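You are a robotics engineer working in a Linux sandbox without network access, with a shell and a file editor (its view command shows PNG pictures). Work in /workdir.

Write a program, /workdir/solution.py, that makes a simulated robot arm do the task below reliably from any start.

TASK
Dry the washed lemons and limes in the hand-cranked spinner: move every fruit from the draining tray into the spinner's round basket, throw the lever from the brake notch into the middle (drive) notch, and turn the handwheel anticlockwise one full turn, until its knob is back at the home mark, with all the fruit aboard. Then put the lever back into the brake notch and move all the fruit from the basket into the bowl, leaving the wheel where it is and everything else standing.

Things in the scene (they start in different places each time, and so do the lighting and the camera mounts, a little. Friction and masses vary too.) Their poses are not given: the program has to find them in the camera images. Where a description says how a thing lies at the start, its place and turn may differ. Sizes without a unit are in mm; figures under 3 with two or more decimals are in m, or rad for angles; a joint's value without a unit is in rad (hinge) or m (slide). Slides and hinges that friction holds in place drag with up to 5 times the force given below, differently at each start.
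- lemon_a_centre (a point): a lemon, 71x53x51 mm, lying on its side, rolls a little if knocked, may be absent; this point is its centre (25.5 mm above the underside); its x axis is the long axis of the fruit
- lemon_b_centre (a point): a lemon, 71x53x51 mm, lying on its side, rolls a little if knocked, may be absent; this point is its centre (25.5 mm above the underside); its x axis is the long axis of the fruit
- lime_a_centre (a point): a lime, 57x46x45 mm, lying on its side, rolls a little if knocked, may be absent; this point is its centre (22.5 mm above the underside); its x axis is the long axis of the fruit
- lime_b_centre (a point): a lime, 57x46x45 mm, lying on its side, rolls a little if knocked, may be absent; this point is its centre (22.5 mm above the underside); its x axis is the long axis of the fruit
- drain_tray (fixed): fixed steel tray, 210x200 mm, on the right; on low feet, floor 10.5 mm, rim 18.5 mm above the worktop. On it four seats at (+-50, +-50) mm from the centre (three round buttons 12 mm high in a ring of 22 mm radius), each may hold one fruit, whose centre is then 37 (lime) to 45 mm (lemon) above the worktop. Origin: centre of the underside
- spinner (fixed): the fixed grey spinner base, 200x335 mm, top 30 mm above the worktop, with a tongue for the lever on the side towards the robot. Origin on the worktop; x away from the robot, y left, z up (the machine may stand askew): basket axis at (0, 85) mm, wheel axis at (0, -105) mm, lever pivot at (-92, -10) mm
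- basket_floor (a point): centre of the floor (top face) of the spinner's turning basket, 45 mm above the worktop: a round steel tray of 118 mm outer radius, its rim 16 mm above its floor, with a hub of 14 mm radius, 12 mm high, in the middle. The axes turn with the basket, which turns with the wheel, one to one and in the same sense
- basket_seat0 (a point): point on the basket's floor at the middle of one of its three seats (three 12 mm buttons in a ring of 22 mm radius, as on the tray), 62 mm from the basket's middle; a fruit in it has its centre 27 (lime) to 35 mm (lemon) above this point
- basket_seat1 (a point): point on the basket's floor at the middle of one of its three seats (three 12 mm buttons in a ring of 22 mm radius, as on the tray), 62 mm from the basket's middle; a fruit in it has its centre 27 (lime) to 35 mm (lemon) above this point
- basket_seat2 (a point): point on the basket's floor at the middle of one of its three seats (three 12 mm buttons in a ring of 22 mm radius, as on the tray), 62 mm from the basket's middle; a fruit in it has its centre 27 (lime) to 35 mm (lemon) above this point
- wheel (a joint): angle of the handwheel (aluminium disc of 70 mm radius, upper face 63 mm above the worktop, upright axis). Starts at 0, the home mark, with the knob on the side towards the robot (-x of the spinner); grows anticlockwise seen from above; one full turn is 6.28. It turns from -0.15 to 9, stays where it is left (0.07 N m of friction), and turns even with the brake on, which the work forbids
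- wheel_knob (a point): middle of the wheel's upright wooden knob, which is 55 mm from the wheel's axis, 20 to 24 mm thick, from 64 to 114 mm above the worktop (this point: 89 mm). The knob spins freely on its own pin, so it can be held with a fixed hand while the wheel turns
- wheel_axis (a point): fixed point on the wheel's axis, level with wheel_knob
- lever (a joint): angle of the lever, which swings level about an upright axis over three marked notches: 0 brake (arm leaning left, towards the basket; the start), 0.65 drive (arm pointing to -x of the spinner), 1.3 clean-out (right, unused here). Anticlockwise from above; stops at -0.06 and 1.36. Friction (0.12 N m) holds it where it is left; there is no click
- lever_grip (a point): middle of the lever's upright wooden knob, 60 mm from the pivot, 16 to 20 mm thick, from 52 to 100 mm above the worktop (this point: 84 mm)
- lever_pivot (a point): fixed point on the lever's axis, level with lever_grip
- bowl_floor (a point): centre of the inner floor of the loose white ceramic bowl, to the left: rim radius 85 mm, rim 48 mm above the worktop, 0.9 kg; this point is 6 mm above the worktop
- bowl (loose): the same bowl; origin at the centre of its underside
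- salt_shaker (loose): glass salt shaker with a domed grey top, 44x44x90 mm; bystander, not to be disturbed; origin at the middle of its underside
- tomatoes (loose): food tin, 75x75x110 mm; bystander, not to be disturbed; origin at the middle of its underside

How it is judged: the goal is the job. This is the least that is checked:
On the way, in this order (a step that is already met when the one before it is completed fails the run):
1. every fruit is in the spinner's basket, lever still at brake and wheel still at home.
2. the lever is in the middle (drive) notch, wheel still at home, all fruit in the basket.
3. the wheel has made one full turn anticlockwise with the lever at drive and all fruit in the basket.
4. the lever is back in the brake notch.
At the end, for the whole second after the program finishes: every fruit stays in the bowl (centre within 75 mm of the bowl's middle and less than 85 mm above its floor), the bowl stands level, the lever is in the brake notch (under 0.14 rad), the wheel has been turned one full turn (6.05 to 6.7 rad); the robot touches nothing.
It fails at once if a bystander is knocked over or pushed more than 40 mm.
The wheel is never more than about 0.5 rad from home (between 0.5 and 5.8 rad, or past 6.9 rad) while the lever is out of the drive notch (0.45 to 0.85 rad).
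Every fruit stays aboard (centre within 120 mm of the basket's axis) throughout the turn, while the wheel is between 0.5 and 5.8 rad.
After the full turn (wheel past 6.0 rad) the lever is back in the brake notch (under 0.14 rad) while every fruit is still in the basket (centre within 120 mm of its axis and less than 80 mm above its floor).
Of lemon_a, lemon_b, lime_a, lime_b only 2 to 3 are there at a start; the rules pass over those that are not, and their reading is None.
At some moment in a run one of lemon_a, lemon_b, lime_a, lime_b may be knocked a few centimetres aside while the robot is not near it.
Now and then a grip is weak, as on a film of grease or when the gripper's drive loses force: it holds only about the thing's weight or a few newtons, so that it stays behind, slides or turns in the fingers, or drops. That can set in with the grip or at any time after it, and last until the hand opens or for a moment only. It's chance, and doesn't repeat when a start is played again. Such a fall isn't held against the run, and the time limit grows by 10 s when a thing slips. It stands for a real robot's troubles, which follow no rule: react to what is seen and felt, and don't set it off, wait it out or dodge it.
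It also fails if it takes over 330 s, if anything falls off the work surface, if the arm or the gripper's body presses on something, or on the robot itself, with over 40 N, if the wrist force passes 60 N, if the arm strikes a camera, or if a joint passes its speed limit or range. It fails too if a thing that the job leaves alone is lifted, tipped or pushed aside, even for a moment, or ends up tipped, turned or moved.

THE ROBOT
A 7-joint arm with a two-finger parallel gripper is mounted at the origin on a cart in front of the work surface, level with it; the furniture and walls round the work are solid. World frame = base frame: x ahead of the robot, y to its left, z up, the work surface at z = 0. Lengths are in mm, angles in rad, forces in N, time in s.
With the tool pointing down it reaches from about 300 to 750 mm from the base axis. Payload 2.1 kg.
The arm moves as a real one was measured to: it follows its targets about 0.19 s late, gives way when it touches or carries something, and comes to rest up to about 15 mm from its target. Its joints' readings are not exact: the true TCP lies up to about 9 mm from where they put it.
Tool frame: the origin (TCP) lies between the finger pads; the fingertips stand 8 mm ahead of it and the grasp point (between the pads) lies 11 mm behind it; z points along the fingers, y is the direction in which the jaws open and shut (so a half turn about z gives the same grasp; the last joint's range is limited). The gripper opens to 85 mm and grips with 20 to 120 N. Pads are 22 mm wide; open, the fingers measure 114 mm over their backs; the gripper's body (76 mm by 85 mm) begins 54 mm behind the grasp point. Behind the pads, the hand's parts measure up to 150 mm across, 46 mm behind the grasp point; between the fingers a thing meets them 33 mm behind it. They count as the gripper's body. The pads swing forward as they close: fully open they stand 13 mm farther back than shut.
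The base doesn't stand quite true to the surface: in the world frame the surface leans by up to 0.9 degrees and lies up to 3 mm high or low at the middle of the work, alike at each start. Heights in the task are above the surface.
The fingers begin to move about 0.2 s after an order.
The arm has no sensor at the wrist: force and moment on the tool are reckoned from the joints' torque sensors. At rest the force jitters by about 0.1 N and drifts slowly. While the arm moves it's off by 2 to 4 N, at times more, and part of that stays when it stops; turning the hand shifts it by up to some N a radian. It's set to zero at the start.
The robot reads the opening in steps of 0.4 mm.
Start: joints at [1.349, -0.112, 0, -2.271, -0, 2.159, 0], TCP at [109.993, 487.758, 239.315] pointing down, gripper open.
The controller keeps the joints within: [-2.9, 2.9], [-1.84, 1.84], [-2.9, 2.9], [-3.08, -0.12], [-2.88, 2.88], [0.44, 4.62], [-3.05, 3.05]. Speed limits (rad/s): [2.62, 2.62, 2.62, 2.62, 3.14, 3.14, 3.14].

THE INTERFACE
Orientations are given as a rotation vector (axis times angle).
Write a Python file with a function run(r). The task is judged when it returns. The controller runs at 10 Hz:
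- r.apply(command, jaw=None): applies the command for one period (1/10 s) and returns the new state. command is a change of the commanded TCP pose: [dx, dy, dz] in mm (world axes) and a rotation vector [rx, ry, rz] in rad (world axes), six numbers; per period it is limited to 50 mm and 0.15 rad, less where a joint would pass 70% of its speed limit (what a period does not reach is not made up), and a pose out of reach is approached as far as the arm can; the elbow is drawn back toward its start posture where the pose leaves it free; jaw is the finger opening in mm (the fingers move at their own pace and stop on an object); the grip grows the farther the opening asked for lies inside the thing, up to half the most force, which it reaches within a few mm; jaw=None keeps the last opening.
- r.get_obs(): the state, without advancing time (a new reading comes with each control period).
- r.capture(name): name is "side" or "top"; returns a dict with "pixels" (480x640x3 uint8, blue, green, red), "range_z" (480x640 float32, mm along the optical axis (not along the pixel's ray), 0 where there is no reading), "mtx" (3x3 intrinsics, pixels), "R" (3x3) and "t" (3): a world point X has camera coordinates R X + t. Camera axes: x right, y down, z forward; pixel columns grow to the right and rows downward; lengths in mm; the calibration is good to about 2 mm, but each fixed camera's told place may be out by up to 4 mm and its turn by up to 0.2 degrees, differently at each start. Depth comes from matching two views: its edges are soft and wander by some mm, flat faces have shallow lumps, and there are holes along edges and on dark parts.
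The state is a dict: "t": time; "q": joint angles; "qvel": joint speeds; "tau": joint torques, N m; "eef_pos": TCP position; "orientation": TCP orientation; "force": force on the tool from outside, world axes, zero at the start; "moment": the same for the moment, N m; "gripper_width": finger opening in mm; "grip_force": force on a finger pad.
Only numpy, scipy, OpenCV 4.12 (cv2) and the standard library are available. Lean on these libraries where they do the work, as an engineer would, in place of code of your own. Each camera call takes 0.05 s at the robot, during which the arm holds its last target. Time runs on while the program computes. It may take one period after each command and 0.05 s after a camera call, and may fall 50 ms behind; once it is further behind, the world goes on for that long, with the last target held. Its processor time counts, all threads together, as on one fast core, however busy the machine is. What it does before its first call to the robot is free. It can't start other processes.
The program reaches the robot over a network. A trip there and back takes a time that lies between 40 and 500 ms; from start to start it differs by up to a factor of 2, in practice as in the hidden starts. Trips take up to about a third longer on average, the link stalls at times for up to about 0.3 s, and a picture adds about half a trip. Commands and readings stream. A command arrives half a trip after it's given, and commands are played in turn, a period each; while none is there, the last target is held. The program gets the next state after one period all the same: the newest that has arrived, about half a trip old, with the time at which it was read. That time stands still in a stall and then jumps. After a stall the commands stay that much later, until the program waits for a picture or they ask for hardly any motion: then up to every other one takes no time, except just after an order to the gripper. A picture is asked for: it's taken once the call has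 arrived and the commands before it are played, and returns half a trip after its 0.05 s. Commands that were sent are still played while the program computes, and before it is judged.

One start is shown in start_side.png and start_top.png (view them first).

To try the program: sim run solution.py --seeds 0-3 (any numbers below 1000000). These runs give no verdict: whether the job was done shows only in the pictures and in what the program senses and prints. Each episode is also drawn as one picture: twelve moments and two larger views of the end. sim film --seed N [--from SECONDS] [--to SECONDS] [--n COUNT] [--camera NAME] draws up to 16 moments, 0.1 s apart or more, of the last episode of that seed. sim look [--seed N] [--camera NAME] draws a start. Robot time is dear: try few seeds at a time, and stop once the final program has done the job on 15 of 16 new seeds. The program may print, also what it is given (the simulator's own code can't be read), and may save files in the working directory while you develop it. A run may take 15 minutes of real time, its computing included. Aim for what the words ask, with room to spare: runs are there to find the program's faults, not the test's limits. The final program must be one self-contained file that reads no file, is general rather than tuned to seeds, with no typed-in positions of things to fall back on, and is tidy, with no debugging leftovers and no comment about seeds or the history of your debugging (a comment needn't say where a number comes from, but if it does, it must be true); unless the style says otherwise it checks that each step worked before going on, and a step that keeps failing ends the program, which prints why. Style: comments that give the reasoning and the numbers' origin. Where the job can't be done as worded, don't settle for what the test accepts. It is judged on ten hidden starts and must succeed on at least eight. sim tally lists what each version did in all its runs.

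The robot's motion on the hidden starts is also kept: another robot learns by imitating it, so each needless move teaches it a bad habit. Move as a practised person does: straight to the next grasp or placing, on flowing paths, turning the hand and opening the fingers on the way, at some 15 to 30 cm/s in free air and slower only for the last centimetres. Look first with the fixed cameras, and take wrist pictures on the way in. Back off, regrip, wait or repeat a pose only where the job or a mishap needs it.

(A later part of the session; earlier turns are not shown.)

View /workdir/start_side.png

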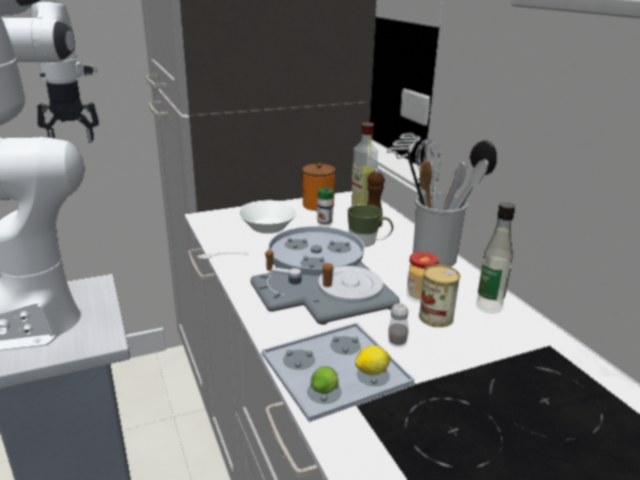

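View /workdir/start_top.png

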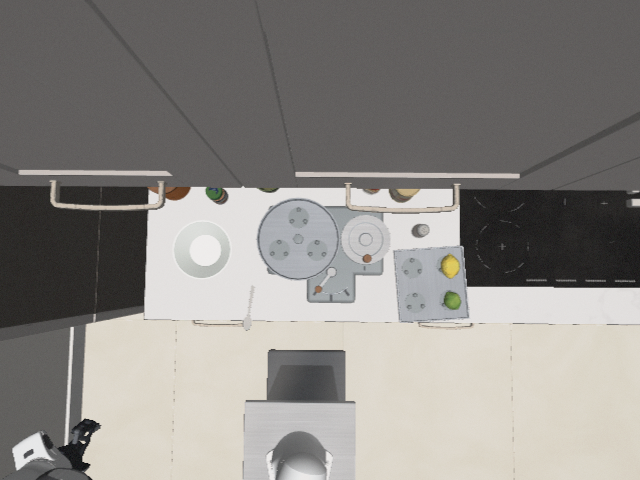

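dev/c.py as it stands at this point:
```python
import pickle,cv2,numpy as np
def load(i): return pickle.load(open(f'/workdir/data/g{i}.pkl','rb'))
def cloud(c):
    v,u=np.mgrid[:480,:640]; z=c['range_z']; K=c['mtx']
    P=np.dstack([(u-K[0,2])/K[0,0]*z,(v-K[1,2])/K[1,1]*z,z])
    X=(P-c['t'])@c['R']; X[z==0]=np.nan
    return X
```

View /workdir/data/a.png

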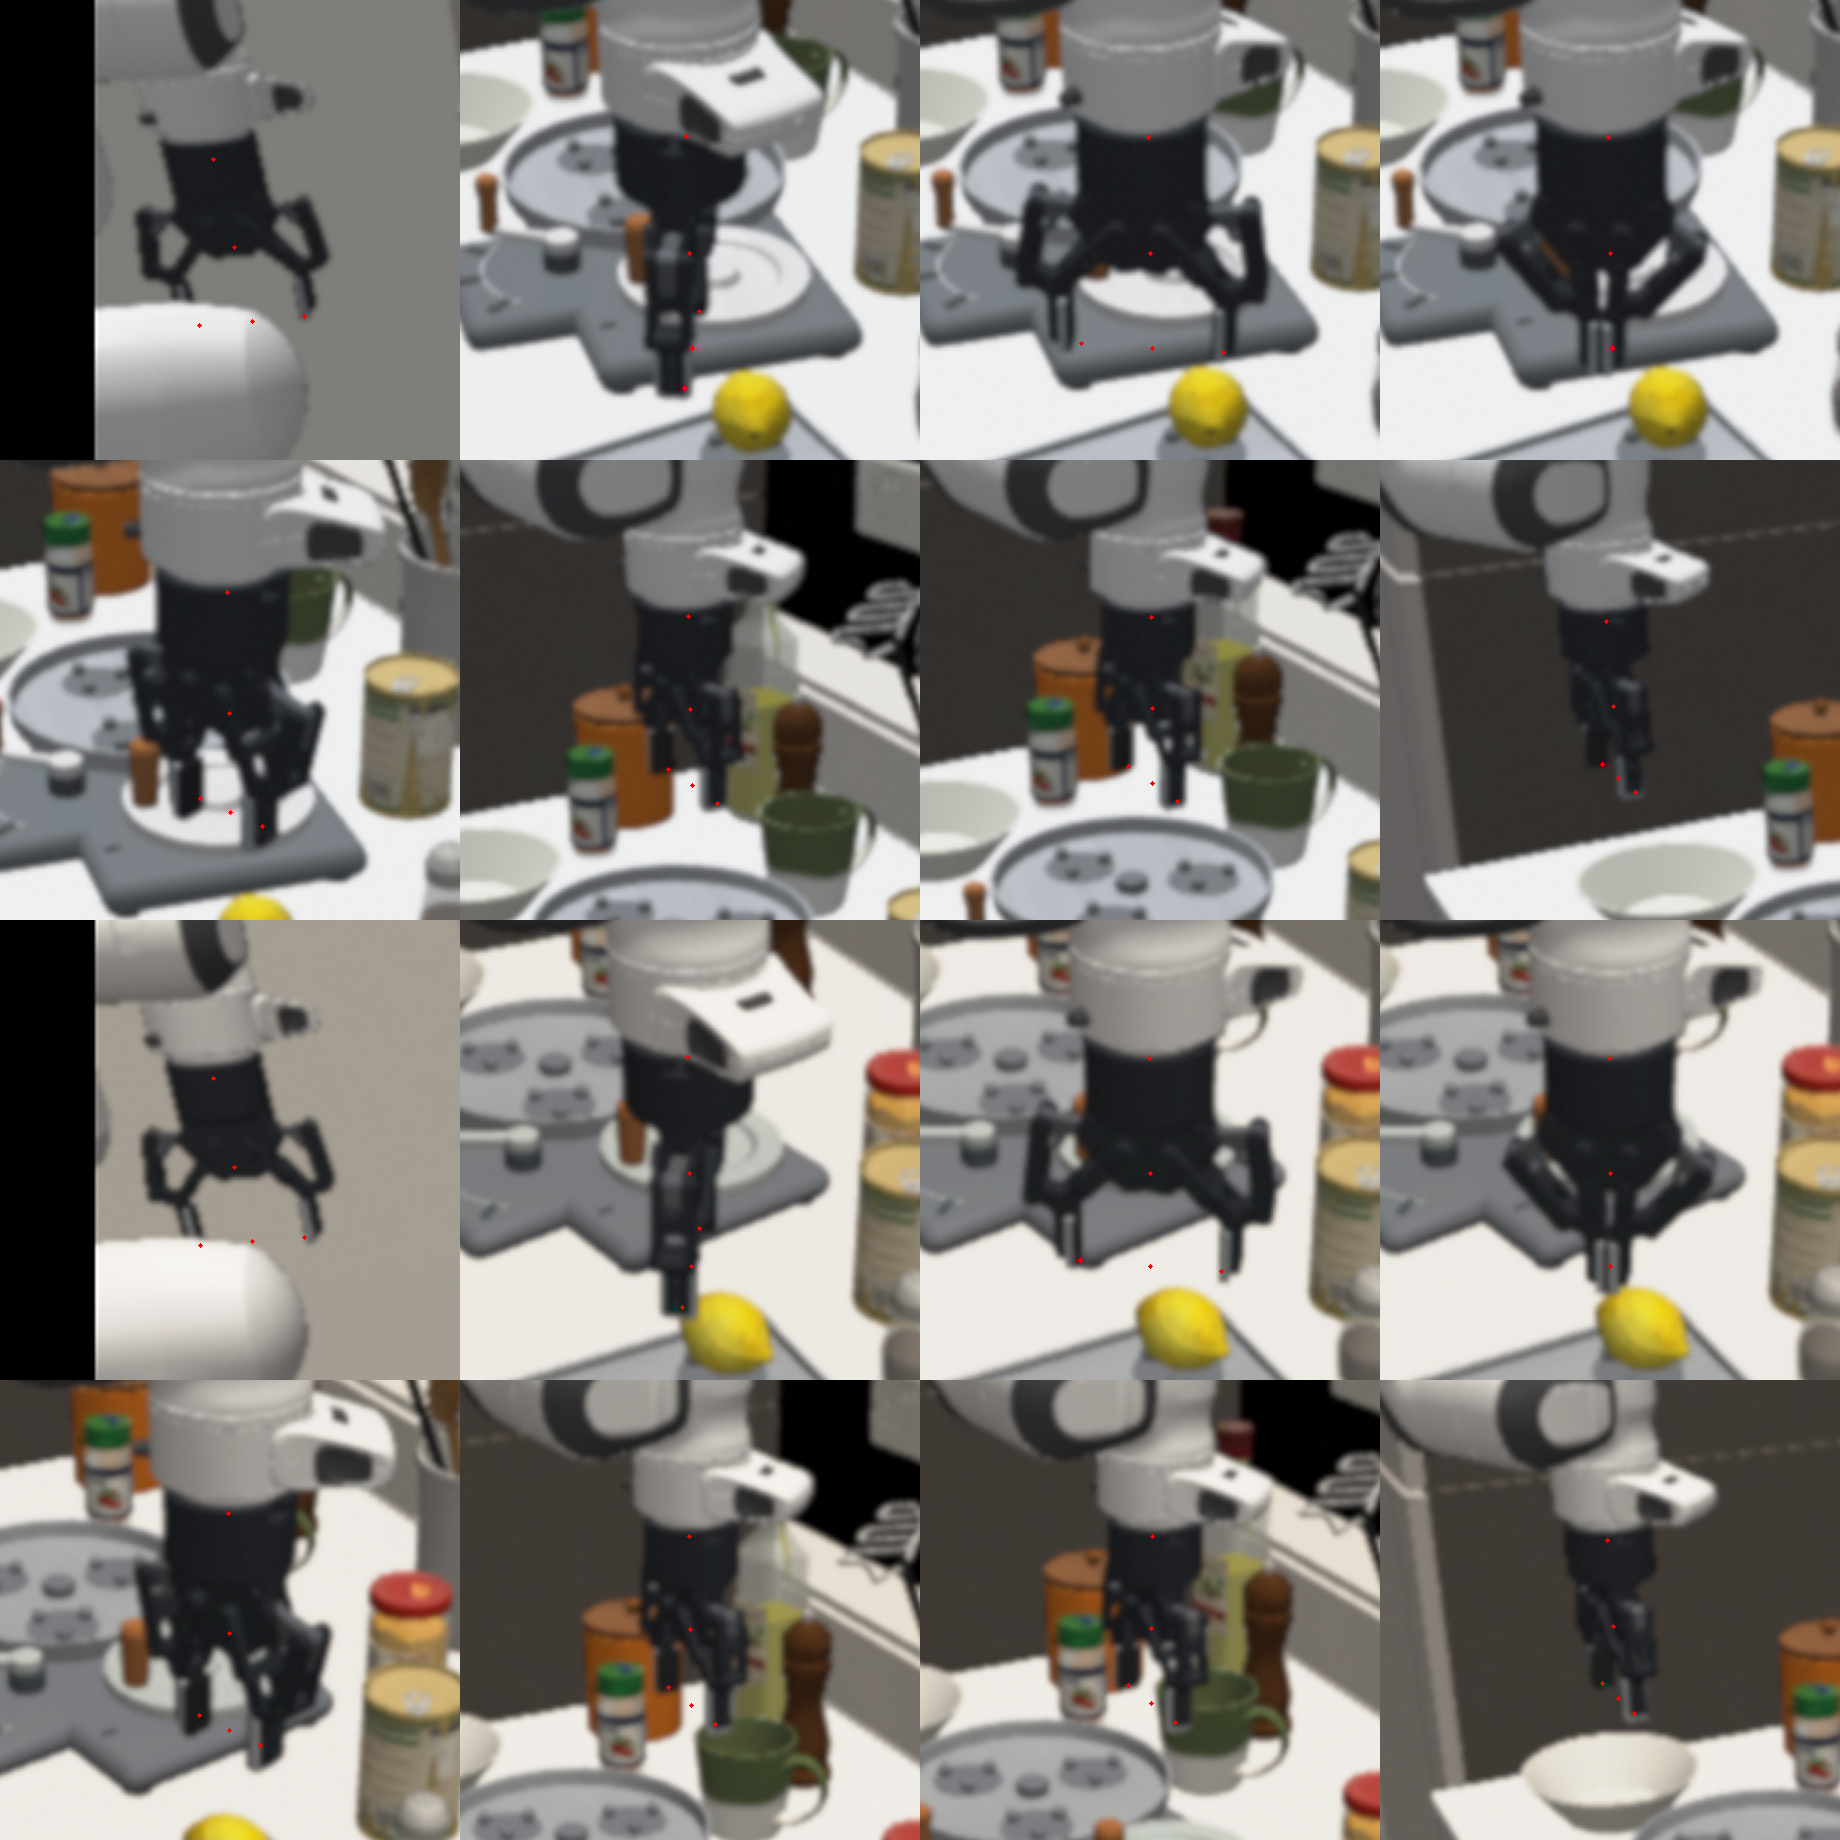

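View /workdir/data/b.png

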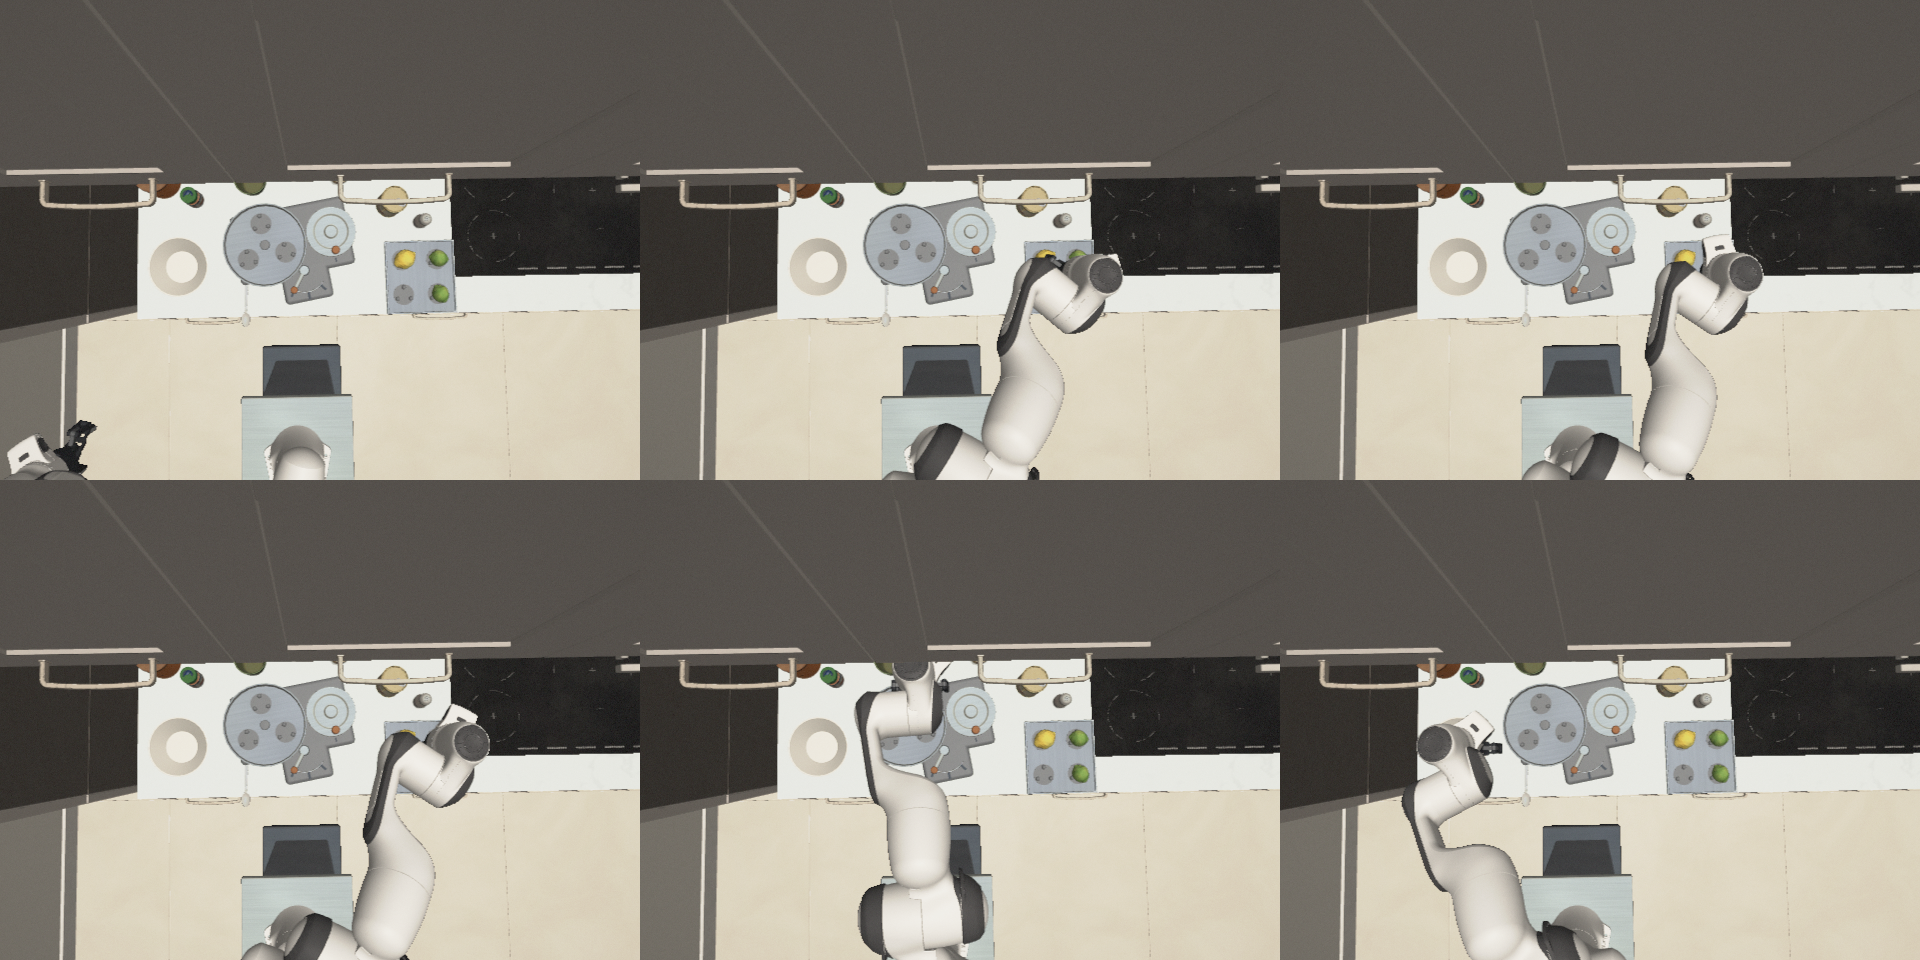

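```bash
cd /workdir; cat > dev/kin.py <<'E'
import numpy as np
from scipy.spatial.transform import Rotation as Ro
DH=[(0,333,0),(0,0,-np.pi/2),(0,316,np.pi/2),(82.5,0,np.pi/2),(-82.5,384,-np.pi/2),(0,0,np.pi/2),(88,0,np.pi/2)]
def frames(q):
    T=np.eye(4);F=[]
    for (a,d,al),t in zip(DH,q):
        ca,sa,c,s=np.cos(al),np.sin(al),np.cos(t),np.sin(t)
        T=T@np.array([[c,-s,0,a],[s*ca,c*ca,-sa,-d*sa],[s*sa,c*sa,ca,d*ca],[0,0,0,1]]);F.append(T)
    return F
def jac(q,p):
    F=frames(q);return np.array([np.r_[np.cross(T[:3,2],p-T[:3,3]),T[:3,2]] for T in F]).T
E
cat > dev/v4.py <<'E'
from c import *
from kin import *
np.set_printoptions(precision=1,suppress=True,linewidth=200)
ims=[]
for s in (0,1):
  log,caps=pickle.load(open(f'data/s{s}.pkl','rb'))
  for k in (0,87,150):
    o=log[k][1];T=frames(o['q'])[-1];print(np.round(T[:3,:3].T@(o['eef_pos']-T[:3,3]),2),Ro.from_matrix(T[:3,:3].T@Ro.from_rotvec(o['orientation']).as_matrix()).as_rotvec().round(3)*1000)
  for k in (0,57,87,121,153,171,191,211,239):
    c,o,_=log[k]
    Rc=Ro.from_euler('z',c[3])*Ro.from_euler('x',np.pi)
    e=np.r_[o['eef_pos']-c[:3],(Ro.from_rotvec(o['orientation'])*Rc.inv()).as_rotvec()]
    J=jac(o['q'],o['eef_pos']);idx=[0,1,3,4,5,6]
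    v=[]
    for j in range(7):
        dq=[log[i][1]['q'][j]-o['q'][j] for i in range(k,-1,-1)];dq=[x for x in dq if abs(x)>0.003];v.append(-np.sign(dq[0]) if dq else 0)
    print(k,e[:3],'dq',np.linalg.solve(J[:,idx],e)*1000,'q3',round(o['q'][2]*1000,1),'dir',np.array(v)[idx])
for i in range(12):
  d=load(i);out=[]
  for n in ('top0','top1','side0','side1'):
    X=cloud(d[n]).reshape(-1,3);m=(X[:,0]>410)&(X[:,0]<740)&(abs(X[:,1]+30)<470)&(abs(X[:,2])<15)&(d[n]['pixels'].reshape(-1,3).min(1)>200);X=X[m]
    A=np.c_[np.ones(len(X)),(X[:,0]-550)/1000,X[:,1]/1000];w=np.ones(len(X),bool)
    for it in range(5):
        p=np.linalg.lstsq(A[w],X[w,2])[0];w=abs(A@p-X[:,2])<5
    out.append(p)
  print(i,*out)
E
python3 dev/v4.py
```

```text
[ -0.   -0.  272.4] [ 0. -0.  0.]
[  0.   -0.  272.4] [-0.  0.  0.]
[  0.   -0.  272.4] [ 0. -0.  0.]
0 [-0.3 -0.4 -1.3] dq [ 0.5  2.3 -0.2  0.  -0.3 -0.2] q3 0.0 dir [0 0 0 0 0 0]
57 [-0.   2.  -5.6] dq [  3.1   0.8 -18.1  11.7  27.6 -14. ] q3 -328.1 dir [-1.  1.  1. -1. -1.  1.]
87 [ 2.4  2.2 -9.1] dq [ 2.8 15.8 -2.8 10.2 20.  13.1] q3 19.1 dir [-1. -1.  1. -1. -1. -1.]
121 [ 0.9 -2.6 -8.1] dq [  0.6  11.   -8.7 -11.9  29.4  -7. ] q3 -40.0 dir [ 1. -1.  1.  1. -1.  1.]
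153 [-2.2  0.8 -3.7] dq [ -3.2 -10.2 -29.1  14.5  29.8 -18.4] q3 76.6 dir [ 1.  1.  1. -1. -1.  1.]
171 [-4.3 -1.3 -2.7] dq [ -1.4   2.8   1.   -1.  -15.6  -9. ] q3 43.1 dir [ 1.  1.  1. -1.  1.  1.]
191 [ 6.5 -2.1 -6.9] dq [ -0.4  40.5  51.6 -10.8 -29.   -5.1] q3 29.6 dir [ 1. -1. -1. -1.  1.  1.]
211 [ 1.7 -7.6 -6.6] dq [ -8.8  24.9  26.4 -10.1 -19.6 -19.4] q3 27.4 dir [ 1. -1. -1. -1.  1.  1.]
239 [ 2.1 -0.7 -6.1] dq [ -3.2  26.8  26.4   1.3 -21.4 -14.7] q3 90.0 dir [ 1. -1. -1. -1.  1.  1.]
[ -0.   -0.  272.4] [ 0.  0. -0.]
[  0.   -0.  272.4] [0. 0. 0.]
[ -0.   -0.  272.4] [ 0. -0.  0.]
0 [-0.3 -0.3 -1.3] dq [ 0.5  2.3 -0.2 -0.  -0.3 -0.2] q3 -0.0 dir [0 0 0 0 0 0]
57 [-0.1  2.1 -5.3] dq [  3.4  -0.3 -19.1  10.7  28.1 -13.6] q3 -337.6 dir [-1.  1.  1.  1. -1.  1.]
87 [ 2.4  2.2 -9. ] dq [ 2.9 15.8 -2.8 10.2 20.  13.3] q3 19.1 dir [-1. -1.  1. -1. -1. -1.]
121 [ 0.9 -2.6 -8.2] dq [  0.6  11.   -8.8 -11.9  29.4  -7. ] q3 -40.1 dir [ 1. -1.  1.  1. -1.  1.]
153 [-2.2  0.8 -3.7] dq [ -3.5 -10.2 -29.1  15.6  29.8 -19. ] q3 78.6 dir [ 1.  1.  1. -1. -1.  1.]
171 [-4.3 -1.3 -2.7] dq [ -1.4   2.8   1.   -0.4 -15.6  -9.4] q3 44.1 dir [ 1.  1.  1. -1.  1.  1.]
191 [ 6.9 -2.  -6.8] dq [ -0.4  41.7  53.6 -10.7 -29.8  -5.1] q3 29.8 dir [ 1. -1. -1. -1.  1.  1.]
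211 [ 1.6 -6.  -6.6] dq [ -6.5  25.   26.5 -10.  -19.7 -17.1] q3 27.3 dir [ 1. -1. -1. -1.  1.  1.]
239 [ 2.1 -0.7 -6. ] dq [ -3.1  26.5  26.2   1.5 -21.4 -14.8] q3 90.5 dir [ 1. -1. -1. -1.  1.  1.]
0 [ 4.  -1.4  2.5] [ 4.2 -6.8  2.6] [-1.6 -2.5  6.1] [-1.5 -9.6  6.9]
1 [ 8.3 -4.8  5. ] [ 8.7 -4.2  5.7] [ 1.9 -0.6  3.6] [ 2.2 -6.1  5.9]
2 [-2.4 -3.2  5. ] [-2.7 -7.9  4.7] [2.1 0.  6.4] [1.7 1.1 4.2]
3 [ 0.1 -5.4  0.5] [ 0.9 -7.8 -1. ] [-5.1 -7.4  1.7] [-4.9 -5.2 -0.3]
4 [-4.1  2.4  4.2] [-3.6 -5.7  3.3] [-4.1 -5.4  1.7] [-4.6 -4.   1.1]
5 [ 2.5 -0.7  3. ] [ 2.9 -4.6  2.4] [ 2.  -9.3  0.2] [ 2.1 -2.5  1.1]
6 [-0.   1.6  0.5] [0.2 0.1 0.8] [ 6.8 -3.1  4. ] [  6.4 -10.8   2.3]
7 [1.8 7.3 3.4] [2.  5.7 2.7] [3.8 1.3 5.3] [3.5 3.5 3.6]
8 [ 2.2 -0.6  1. ] [ 2.3 -3.2  1.7] [ 1.7 -2.  -0.7] [ 2.4 -4.4  1.7]
9 [-1.6 -4.6  0.5] [-1.2 -7.9  0.4] [-3.2 -5.7  4. ] [-3.  -1.1  4.9]
10 [3.  3.  4.8] [3.2 2.9 5.7] [ 5.7 -4.8  1.4] [ 5.7 -9.9  3.1]
11 [ -1.1 -11.3   0. ] [ -0.7 -11.9   0.9] [  4.2 -11.4   0.8] [  4.3 -13.2  -0.8]
```

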